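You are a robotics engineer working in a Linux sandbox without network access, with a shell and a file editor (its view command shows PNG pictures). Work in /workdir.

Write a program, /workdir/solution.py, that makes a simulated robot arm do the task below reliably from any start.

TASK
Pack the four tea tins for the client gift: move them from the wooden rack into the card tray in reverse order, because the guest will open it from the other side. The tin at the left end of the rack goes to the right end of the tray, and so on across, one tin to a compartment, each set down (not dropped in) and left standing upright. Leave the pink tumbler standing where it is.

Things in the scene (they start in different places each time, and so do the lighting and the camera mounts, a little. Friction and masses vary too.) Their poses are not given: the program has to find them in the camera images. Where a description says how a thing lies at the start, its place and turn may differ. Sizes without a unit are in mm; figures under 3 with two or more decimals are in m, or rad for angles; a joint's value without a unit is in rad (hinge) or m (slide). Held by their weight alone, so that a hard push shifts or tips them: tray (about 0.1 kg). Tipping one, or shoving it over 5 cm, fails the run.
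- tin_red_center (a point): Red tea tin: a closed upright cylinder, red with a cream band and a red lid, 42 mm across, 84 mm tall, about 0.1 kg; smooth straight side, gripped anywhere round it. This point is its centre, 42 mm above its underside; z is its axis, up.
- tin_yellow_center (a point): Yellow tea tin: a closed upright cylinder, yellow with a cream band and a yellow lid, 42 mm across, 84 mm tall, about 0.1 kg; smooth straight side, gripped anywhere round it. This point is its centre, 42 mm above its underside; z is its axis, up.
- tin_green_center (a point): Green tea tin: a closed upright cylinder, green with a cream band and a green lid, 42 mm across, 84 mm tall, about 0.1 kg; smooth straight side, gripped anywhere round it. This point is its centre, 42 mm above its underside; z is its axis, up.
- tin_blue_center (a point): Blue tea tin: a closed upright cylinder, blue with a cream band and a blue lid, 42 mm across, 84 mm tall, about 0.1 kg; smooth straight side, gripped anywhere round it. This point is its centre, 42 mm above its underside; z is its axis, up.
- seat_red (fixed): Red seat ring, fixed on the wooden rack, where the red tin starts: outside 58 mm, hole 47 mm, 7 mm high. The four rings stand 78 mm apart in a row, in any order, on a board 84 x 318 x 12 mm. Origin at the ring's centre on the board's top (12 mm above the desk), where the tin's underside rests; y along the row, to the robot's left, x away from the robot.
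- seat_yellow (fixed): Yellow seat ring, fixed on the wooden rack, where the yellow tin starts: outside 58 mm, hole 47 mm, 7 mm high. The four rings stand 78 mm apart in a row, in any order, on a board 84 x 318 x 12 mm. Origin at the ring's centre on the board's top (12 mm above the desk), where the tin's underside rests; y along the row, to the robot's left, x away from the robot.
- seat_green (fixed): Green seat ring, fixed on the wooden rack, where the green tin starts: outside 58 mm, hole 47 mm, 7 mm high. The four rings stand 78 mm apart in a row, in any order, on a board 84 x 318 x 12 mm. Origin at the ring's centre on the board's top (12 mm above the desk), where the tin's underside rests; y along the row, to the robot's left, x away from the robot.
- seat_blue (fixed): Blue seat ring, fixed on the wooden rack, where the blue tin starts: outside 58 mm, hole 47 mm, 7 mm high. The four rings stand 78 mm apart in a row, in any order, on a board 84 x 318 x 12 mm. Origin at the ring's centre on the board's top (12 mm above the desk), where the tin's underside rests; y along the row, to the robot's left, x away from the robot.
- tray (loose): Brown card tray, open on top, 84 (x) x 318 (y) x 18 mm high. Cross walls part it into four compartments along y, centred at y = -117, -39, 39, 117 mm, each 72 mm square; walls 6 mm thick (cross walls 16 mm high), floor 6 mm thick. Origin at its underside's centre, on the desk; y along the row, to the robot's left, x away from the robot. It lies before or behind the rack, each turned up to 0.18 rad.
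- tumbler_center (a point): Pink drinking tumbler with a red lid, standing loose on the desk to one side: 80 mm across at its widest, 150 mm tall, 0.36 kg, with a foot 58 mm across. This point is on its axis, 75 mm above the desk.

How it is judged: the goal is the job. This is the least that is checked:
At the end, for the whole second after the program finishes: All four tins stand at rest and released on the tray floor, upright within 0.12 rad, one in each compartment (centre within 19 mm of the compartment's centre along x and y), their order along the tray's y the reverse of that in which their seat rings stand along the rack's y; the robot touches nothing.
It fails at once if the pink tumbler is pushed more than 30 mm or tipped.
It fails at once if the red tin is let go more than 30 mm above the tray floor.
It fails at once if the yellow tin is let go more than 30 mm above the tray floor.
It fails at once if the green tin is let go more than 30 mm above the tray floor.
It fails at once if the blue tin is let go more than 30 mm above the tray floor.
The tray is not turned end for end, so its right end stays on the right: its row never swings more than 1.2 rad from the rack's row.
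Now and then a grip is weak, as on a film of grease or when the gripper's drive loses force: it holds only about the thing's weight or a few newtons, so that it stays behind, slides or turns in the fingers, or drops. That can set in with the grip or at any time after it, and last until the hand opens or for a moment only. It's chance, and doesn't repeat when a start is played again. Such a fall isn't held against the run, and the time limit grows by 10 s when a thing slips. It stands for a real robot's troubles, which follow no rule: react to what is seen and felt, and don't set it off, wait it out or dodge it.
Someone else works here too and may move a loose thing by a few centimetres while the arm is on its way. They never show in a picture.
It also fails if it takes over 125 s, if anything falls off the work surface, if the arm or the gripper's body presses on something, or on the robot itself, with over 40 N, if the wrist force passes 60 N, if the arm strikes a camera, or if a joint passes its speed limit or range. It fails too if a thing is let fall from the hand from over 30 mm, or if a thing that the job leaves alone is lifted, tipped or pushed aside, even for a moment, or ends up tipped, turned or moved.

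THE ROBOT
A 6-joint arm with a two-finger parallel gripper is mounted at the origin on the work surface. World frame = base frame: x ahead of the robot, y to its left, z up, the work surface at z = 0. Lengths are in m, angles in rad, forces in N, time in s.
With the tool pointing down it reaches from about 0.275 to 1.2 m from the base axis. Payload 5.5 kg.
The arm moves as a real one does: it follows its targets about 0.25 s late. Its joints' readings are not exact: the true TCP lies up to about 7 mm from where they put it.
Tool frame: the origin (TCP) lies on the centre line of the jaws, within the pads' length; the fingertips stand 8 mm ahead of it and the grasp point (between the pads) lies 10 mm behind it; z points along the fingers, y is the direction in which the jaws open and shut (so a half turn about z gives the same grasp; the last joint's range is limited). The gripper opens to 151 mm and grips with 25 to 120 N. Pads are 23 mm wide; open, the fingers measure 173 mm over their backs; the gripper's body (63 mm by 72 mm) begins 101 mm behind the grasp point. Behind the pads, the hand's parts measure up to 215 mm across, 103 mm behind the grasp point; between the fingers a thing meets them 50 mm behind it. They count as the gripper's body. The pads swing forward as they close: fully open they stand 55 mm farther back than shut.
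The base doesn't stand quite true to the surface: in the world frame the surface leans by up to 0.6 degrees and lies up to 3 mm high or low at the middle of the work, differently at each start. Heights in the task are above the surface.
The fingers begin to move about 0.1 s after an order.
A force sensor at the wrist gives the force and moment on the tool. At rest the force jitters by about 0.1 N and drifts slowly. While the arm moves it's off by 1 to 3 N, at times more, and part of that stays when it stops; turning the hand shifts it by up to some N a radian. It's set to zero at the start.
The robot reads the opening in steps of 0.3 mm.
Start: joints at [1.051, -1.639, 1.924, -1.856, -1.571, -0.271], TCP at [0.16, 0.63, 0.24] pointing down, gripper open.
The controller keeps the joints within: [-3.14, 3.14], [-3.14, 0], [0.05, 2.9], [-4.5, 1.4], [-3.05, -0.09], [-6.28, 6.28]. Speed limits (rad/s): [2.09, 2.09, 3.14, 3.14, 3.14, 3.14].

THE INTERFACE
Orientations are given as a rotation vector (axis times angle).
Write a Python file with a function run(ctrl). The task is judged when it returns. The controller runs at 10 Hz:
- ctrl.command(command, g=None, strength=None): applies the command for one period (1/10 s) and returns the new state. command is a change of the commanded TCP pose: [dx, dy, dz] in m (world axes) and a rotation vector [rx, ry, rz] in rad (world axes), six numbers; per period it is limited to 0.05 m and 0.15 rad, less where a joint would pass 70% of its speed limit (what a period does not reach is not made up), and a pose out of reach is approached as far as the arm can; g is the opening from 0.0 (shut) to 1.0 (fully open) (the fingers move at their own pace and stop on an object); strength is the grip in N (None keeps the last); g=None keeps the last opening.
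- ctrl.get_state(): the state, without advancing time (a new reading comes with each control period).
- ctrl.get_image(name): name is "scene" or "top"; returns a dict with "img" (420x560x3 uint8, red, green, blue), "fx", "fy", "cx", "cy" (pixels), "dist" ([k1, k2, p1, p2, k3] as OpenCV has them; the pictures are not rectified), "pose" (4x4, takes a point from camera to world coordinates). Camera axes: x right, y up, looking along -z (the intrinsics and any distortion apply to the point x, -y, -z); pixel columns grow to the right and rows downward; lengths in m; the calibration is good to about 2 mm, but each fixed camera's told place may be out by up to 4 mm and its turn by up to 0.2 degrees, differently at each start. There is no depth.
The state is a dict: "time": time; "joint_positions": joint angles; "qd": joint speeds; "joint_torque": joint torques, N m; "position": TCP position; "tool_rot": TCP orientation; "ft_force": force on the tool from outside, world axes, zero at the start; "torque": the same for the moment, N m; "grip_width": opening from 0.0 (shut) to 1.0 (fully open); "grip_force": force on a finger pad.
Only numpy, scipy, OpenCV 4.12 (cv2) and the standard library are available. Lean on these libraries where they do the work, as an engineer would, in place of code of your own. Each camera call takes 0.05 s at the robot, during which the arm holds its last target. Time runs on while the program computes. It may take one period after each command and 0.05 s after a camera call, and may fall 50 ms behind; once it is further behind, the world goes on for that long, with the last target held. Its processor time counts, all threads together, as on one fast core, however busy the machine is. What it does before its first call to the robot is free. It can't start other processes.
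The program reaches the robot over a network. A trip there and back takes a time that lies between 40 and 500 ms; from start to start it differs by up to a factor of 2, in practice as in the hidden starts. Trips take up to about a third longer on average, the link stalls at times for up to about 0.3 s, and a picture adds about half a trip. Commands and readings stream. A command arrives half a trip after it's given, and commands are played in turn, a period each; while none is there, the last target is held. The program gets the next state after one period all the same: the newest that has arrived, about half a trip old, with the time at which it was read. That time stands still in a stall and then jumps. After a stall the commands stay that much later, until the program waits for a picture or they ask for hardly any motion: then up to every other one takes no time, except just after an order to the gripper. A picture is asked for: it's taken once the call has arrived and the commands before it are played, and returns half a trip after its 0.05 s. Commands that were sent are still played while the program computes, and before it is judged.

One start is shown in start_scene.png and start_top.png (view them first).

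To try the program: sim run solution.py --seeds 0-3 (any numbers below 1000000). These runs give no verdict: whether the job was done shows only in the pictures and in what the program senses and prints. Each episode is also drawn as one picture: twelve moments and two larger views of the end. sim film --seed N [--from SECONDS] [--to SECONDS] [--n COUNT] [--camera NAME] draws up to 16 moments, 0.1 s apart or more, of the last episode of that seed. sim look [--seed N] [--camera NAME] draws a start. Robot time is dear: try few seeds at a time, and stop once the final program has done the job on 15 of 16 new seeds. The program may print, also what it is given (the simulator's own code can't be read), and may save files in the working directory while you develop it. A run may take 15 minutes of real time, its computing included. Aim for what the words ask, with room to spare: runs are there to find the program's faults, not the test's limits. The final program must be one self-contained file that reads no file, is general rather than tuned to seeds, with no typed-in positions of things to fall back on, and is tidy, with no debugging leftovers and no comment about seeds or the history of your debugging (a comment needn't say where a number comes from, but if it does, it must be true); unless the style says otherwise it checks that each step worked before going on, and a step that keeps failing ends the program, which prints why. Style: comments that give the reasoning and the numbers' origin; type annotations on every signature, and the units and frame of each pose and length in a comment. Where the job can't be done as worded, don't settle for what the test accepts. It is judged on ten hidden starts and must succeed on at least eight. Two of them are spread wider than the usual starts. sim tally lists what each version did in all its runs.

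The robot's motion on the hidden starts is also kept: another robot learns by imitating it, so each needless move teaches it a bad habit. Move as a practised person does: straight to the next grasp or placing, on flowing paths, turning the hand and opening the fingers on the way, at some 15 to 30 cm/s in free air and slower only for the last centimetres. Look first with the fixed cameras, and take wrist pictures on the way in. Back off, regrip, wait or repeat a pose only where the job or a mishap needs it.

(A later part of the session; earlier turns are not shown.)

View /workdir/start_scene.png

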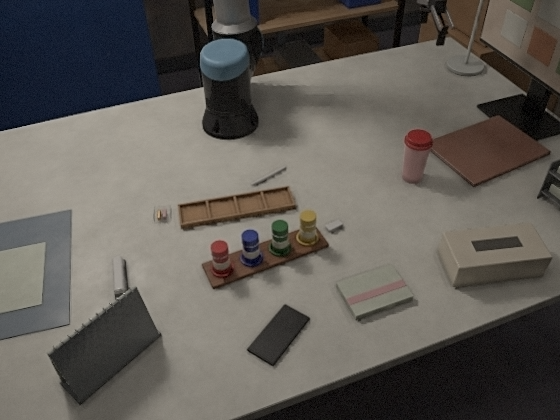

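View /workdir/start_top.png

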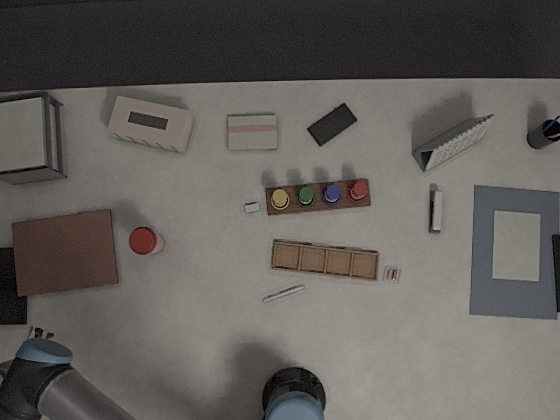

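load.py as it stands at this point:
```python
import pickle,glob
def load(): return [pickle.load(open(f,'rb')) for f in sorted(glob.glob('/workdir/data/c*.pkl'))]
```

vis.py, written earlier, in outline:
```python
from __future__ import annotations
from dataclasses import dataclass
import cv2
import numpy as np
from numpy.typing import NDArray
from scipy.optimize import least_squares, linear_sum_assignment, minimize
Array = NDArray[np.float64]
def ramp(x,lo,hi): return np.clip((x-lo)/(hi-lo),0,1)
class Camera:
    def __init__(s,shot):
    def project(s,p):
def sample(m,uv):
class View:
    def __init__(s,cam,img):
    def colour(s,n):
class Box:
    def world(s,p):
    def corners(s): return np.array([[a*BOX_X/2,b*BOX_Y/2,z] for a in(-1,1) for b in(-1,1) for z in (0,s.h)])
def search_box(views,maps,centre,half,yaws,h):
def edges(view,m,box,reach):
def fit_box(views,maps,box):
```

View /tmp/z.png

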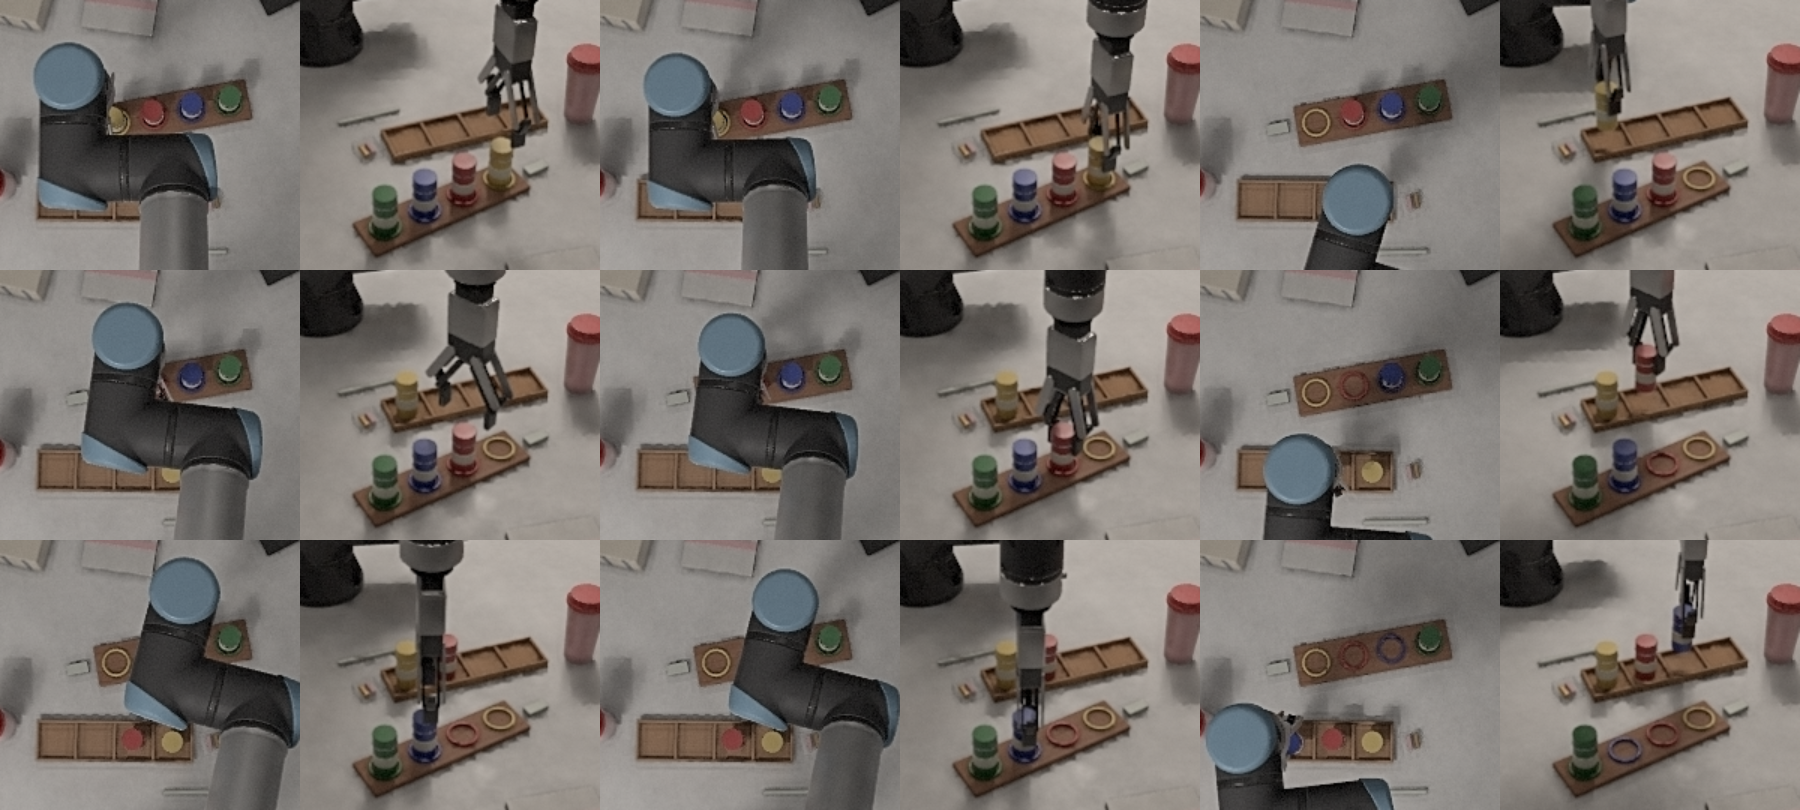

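```bash
cd /workdir; cat > t2.py <<'E'
from load import *
from vis import *
import pickle,glob
from scipy.spatial.transform import Rotation as Rot
np.set_printoptions(precision=2,suppress=True,linewidth=220)
D=load();prof={c:[] for c in COLOURS};zs=np.arange(-.01,.125,.003);ims=[]
for d in D:
    V=[View(Camera(d[1][j][1]),d[1][j][1]['img']) for j in (0,1)]
    m=np.maximum.reduce([V[0].colour(c) for c in COLOURS+('brown',)])
    for k in range(2):
        sc,b=search_box(V[:1],[m],(.6,0),(.3,.45),np.arange(-.48,.5,.04),.015)
        cv2.fillConvexPoly(m,cv2.convexHull(V[0].cam.project(b.world(b.corners())).astype(np.int32)),0)
        L=V[0].cam.project(b.world(np.array([[0,y,.096] for y in SLOT_Y])))
        if sum(sample(V[0].colour('green')+V[0].colour('blue'),L))>1: break
    b.h=RACK_H; v=V[1]; b=fit_box([v],[v.colour('brown')],b)[0]
    for c in COLOURS:
        i=sample(V[0].colour(c),L).argmax(); p=b.world(np.array([0,SLOT_Y[i],RACK_H]))
        u=v.cam.eye-p;u[2]=0;u/=np.linalg.norm(u)
        prof[c].append(sample(v.s,v.cam.project(p+u*TIN_R+zs[:,None]*[0,0,1])))
    x,y=v.cam.project(np.array([b.x,b.y,.05])).astype(int)
    M=np.dstack([v.colour('red')+v.colour('yellow'),v.colour('green')+v.colour('yellow'),v.colour('blue')])+.3*v.colour('brown')[...,None]
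    ims.append(cv2.resize(np.vstack([a[y-40:y+40,x-75:x+75] for a in (v.rgb,M)]),None,fx=3,fy=3,interpolation=0))
for z,r in zip(zs,np.array([np.mean(prof[c],0) for c in COLOURS]).T): print(round(z*1e3),r)
cv2.imwrite('/tmp/z.png',(np.vstack([np.hstack(ims[i:i+4]) for i in (0,4,8,12)])[...,::-1]*255).clip(0,255).astype(np.uint8))
log=pickle.load(open(sorted(glob.glob('logs/e*'))[-1],'rb'))[0]
def fk(q):
    T=np.diag([-1.,-1,1,1])
    for t,d,a,al in zip(q,[.1807,0,0,.17415,.11985,.11655],[0,-.6127,-.57155,0,0,0],[np.pi/2,0,0,np.pi/2,-np.pi/2,0]):
        c,s,ca,sa=np.cos(t),np.sin(t),np.cos(al),np.sin(al)
        T=T@np.array([[c,-s*ca,s*sa,a*c],[s,c*ca,-c*sa,a*s],[0,sa,ca,d],[0,0,0,1]])
    return T
for l in log[::80]:
    s=l[-1];T=fk(s['joint_positions']);print((s['position']-T[:3,3])*1e3,s['joint_positions'])
E
python3 t2.py
```

View /tmp/z.png

```text
-10 [0.47 0.53 0.33 0.2 ]
-7 [0.57 0.57 0.39 0.24]
-4 [0.61 0.52 0.39 0.31]
-1 [0.55 0.42 0.33 0.35]
2 [0.54 0.46 0.31 0.4 ]
5 [0.64 0.57 0.41 0.49]
8 [0.69 0.62 0.48 0.56]
11 [0.66 0.55 0.45 0.55]
14 [0.61 0.48 0.38 0.48]
17 [0.56 0.44 0.34 0.39]
20 [0.42 0.37 0.24 0.23]
23 [0.27 0.28 0.13 0.12]
26 [0.19 0.21 0.09 0.05]
29 [0.15 0.16 0.08 0.03]
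32 [0.13 0.14 0.08 0.03]
35 [0.12 0.14 0.08 0.04]
38 [0.13 0.15 0.08 0.03]
41 [0.15 0.17 0.08 0.05]
44 [0.22 0.22 0.11 0.1 ]
47 [0.35 0.3  0.19 0.2 ]
50 [0.47 0.36 0.26 0.3 ]
53 [0.48 0.39 0.27 0.35]
56 [0.48 0.39 0.25 0.37]
59 [0.44 0.37 0.22 0.35]
62 [0.37 0.33 0.18 0.3 ]
65 [0.36 0.34 0.18 0.31]
68 [0.42 0.38 0.21 0.36]
71 [0.47 0.42 0.26 0.4 ]
74 [0.5  0.45 0.28 0.42]
77 [0.53 0.49 0.3  0.45]
80 [0.54 0.51 0.32 0.47]
83 [0.5  0.45 0.3  0.47]
86 [0.48 0.4  0.29 0.46]
89 [0.48 0.41 0.3  0.48]
92 [0.5  0.43 0.32 0.49]
95 [0.51 0.44 0.33 0.5 ]
98 [0.52 0.45 0.33 0.51]
101 [0.52 0.45 0.33 0.51]
104 [0.51 0.44 0.33 0.51]
107 [0.51 0.43 0.32 0.5 ]
110 [0.49 0.41 0.3  0.48]
113 [0.44 0.37 0.27 0.44]
116 [0.36 0.32 0.22 0.36]
119 [0.26 0.27 0.16 0.27]
122 [0.16 0.22 0.11 0.18]
[  -0.07   -0.42 -274.46] [ 1.05 -1.64  1.92 -1.86 -1.57 -0.27]
[  -0.47   -0.15 -274.35] [-0.   -1.68  2.18 -2.08 -1.57 -1.57]
[  -0.52    0.01 -274.41] [-0.31 -2.05  2.48 -2.   -1.57 -1.88]
[  -0.55   -0.09 -274.5 ] [-0.1  -2.05  2.32 -1.84 -1.57 -2.17]
[  -0.29   -0.08 -274.35] [-0.27 -1.67  2.18 -2.08 -1.57 -1.49]
[  -0.48   -0.2  -274.34] [ 0.1  -1.88  2.43 -2.12 -1.57 -1.12]
```

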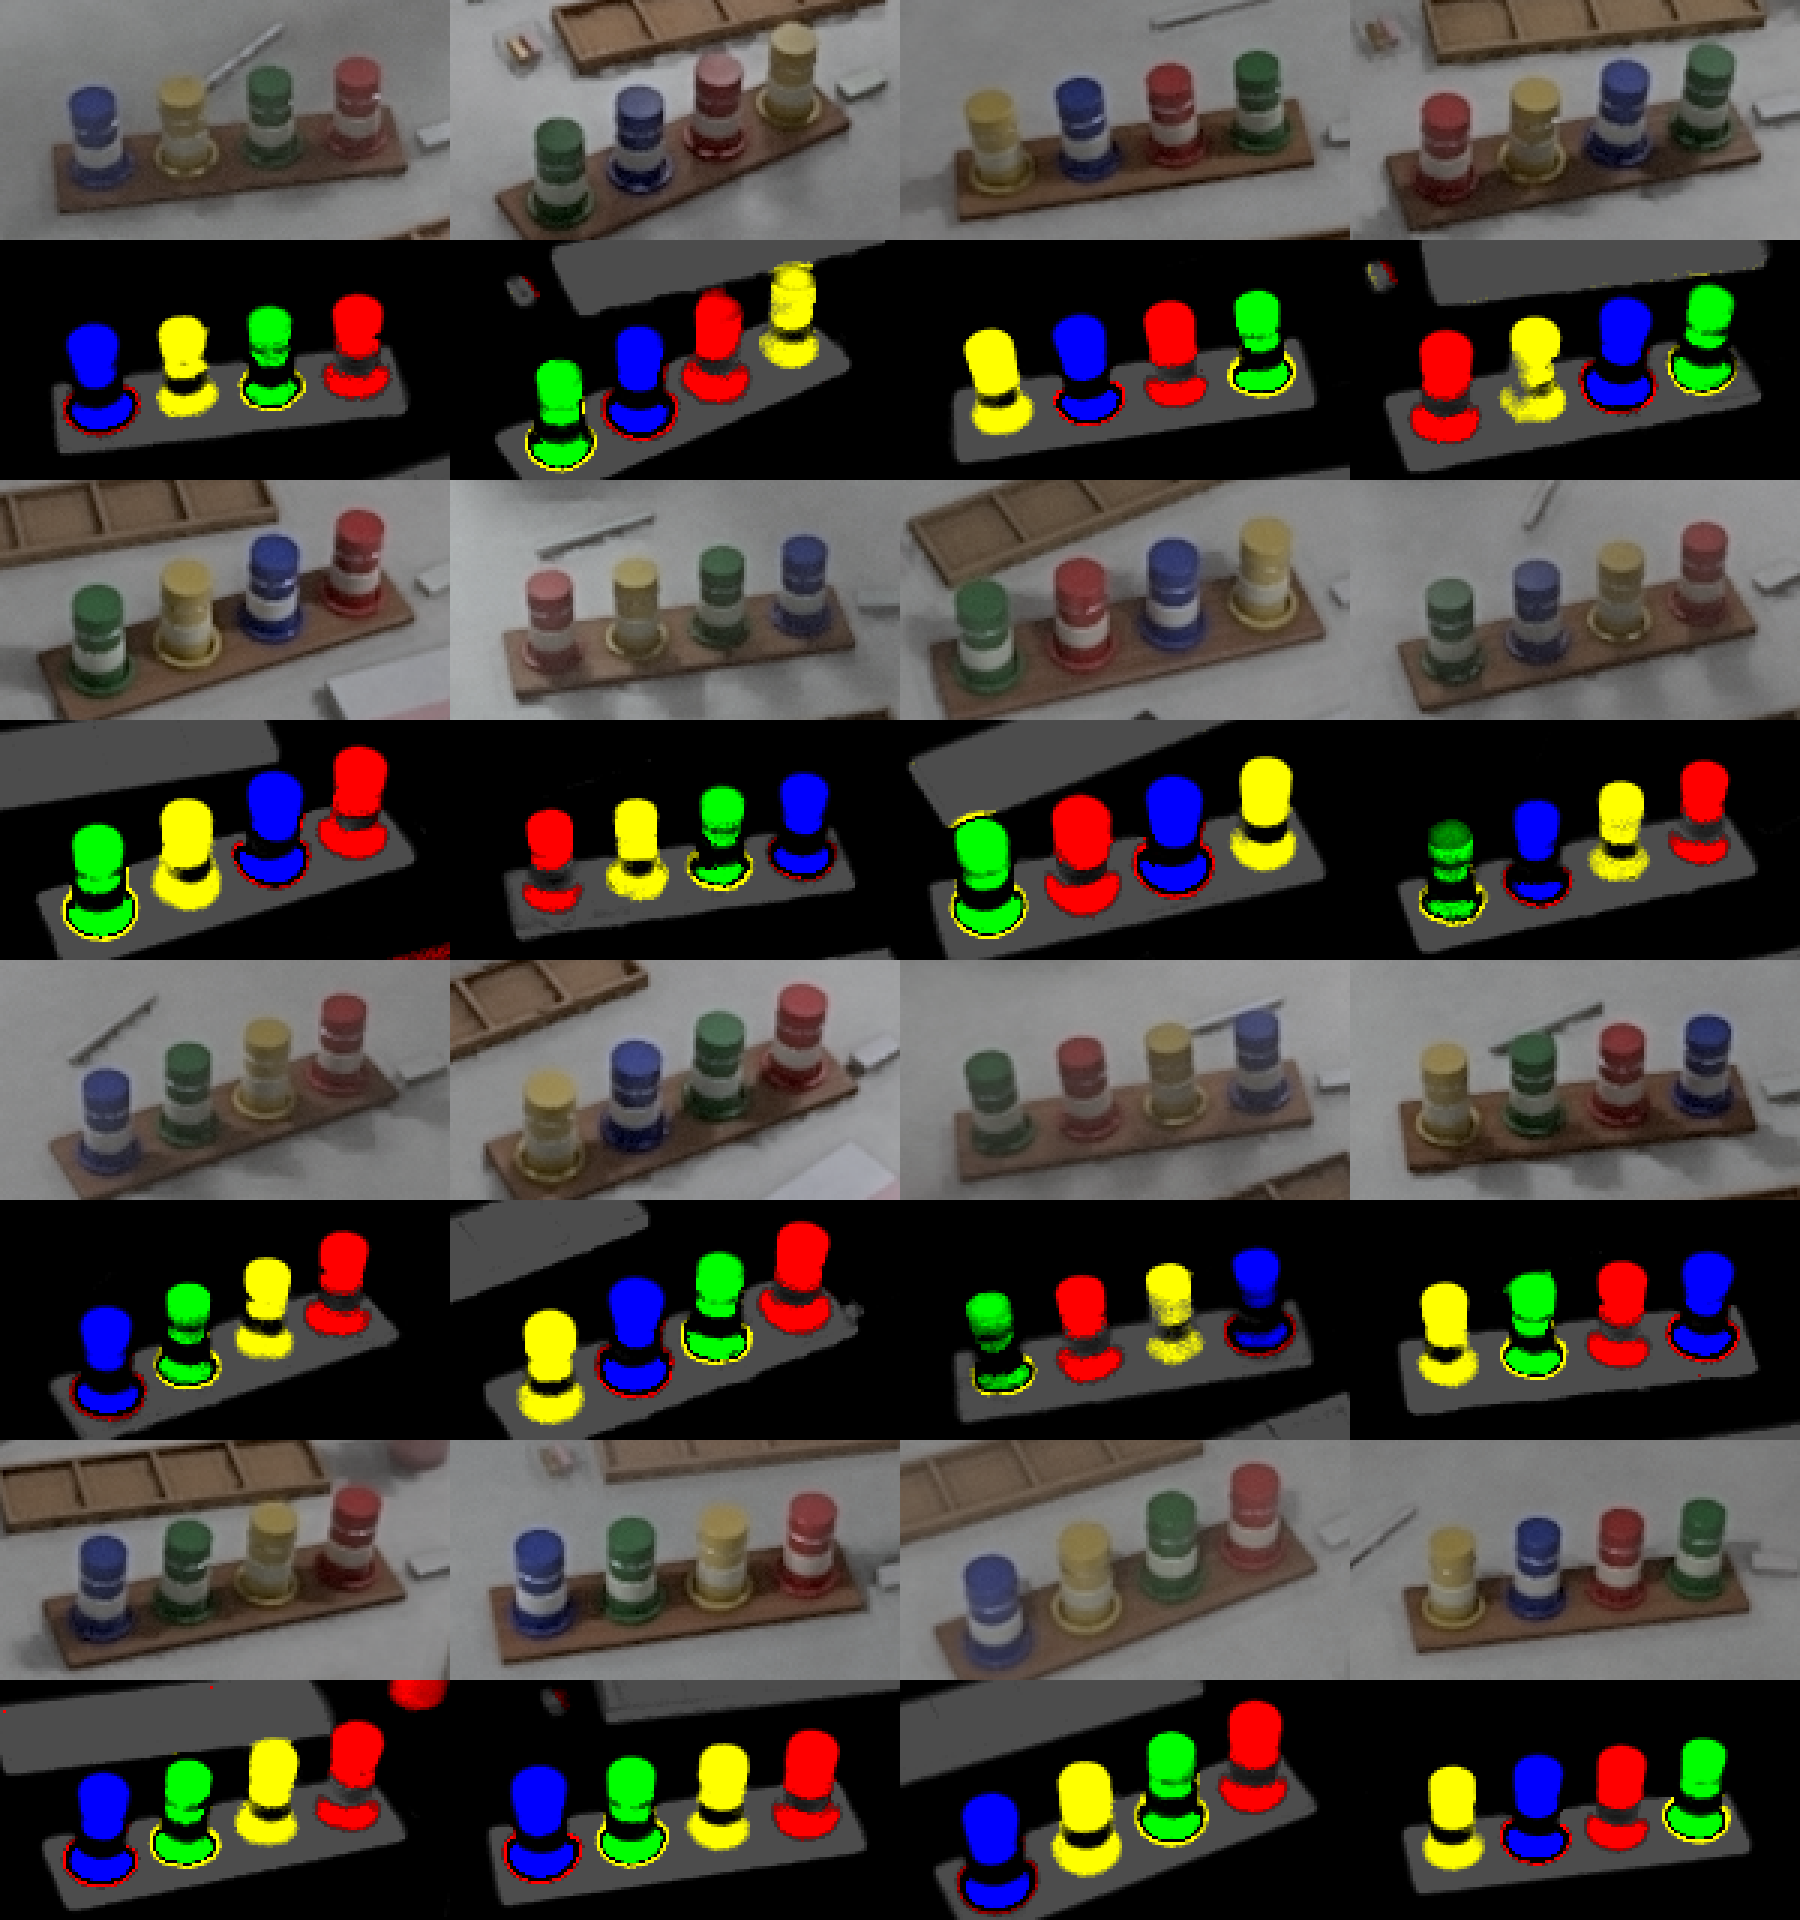

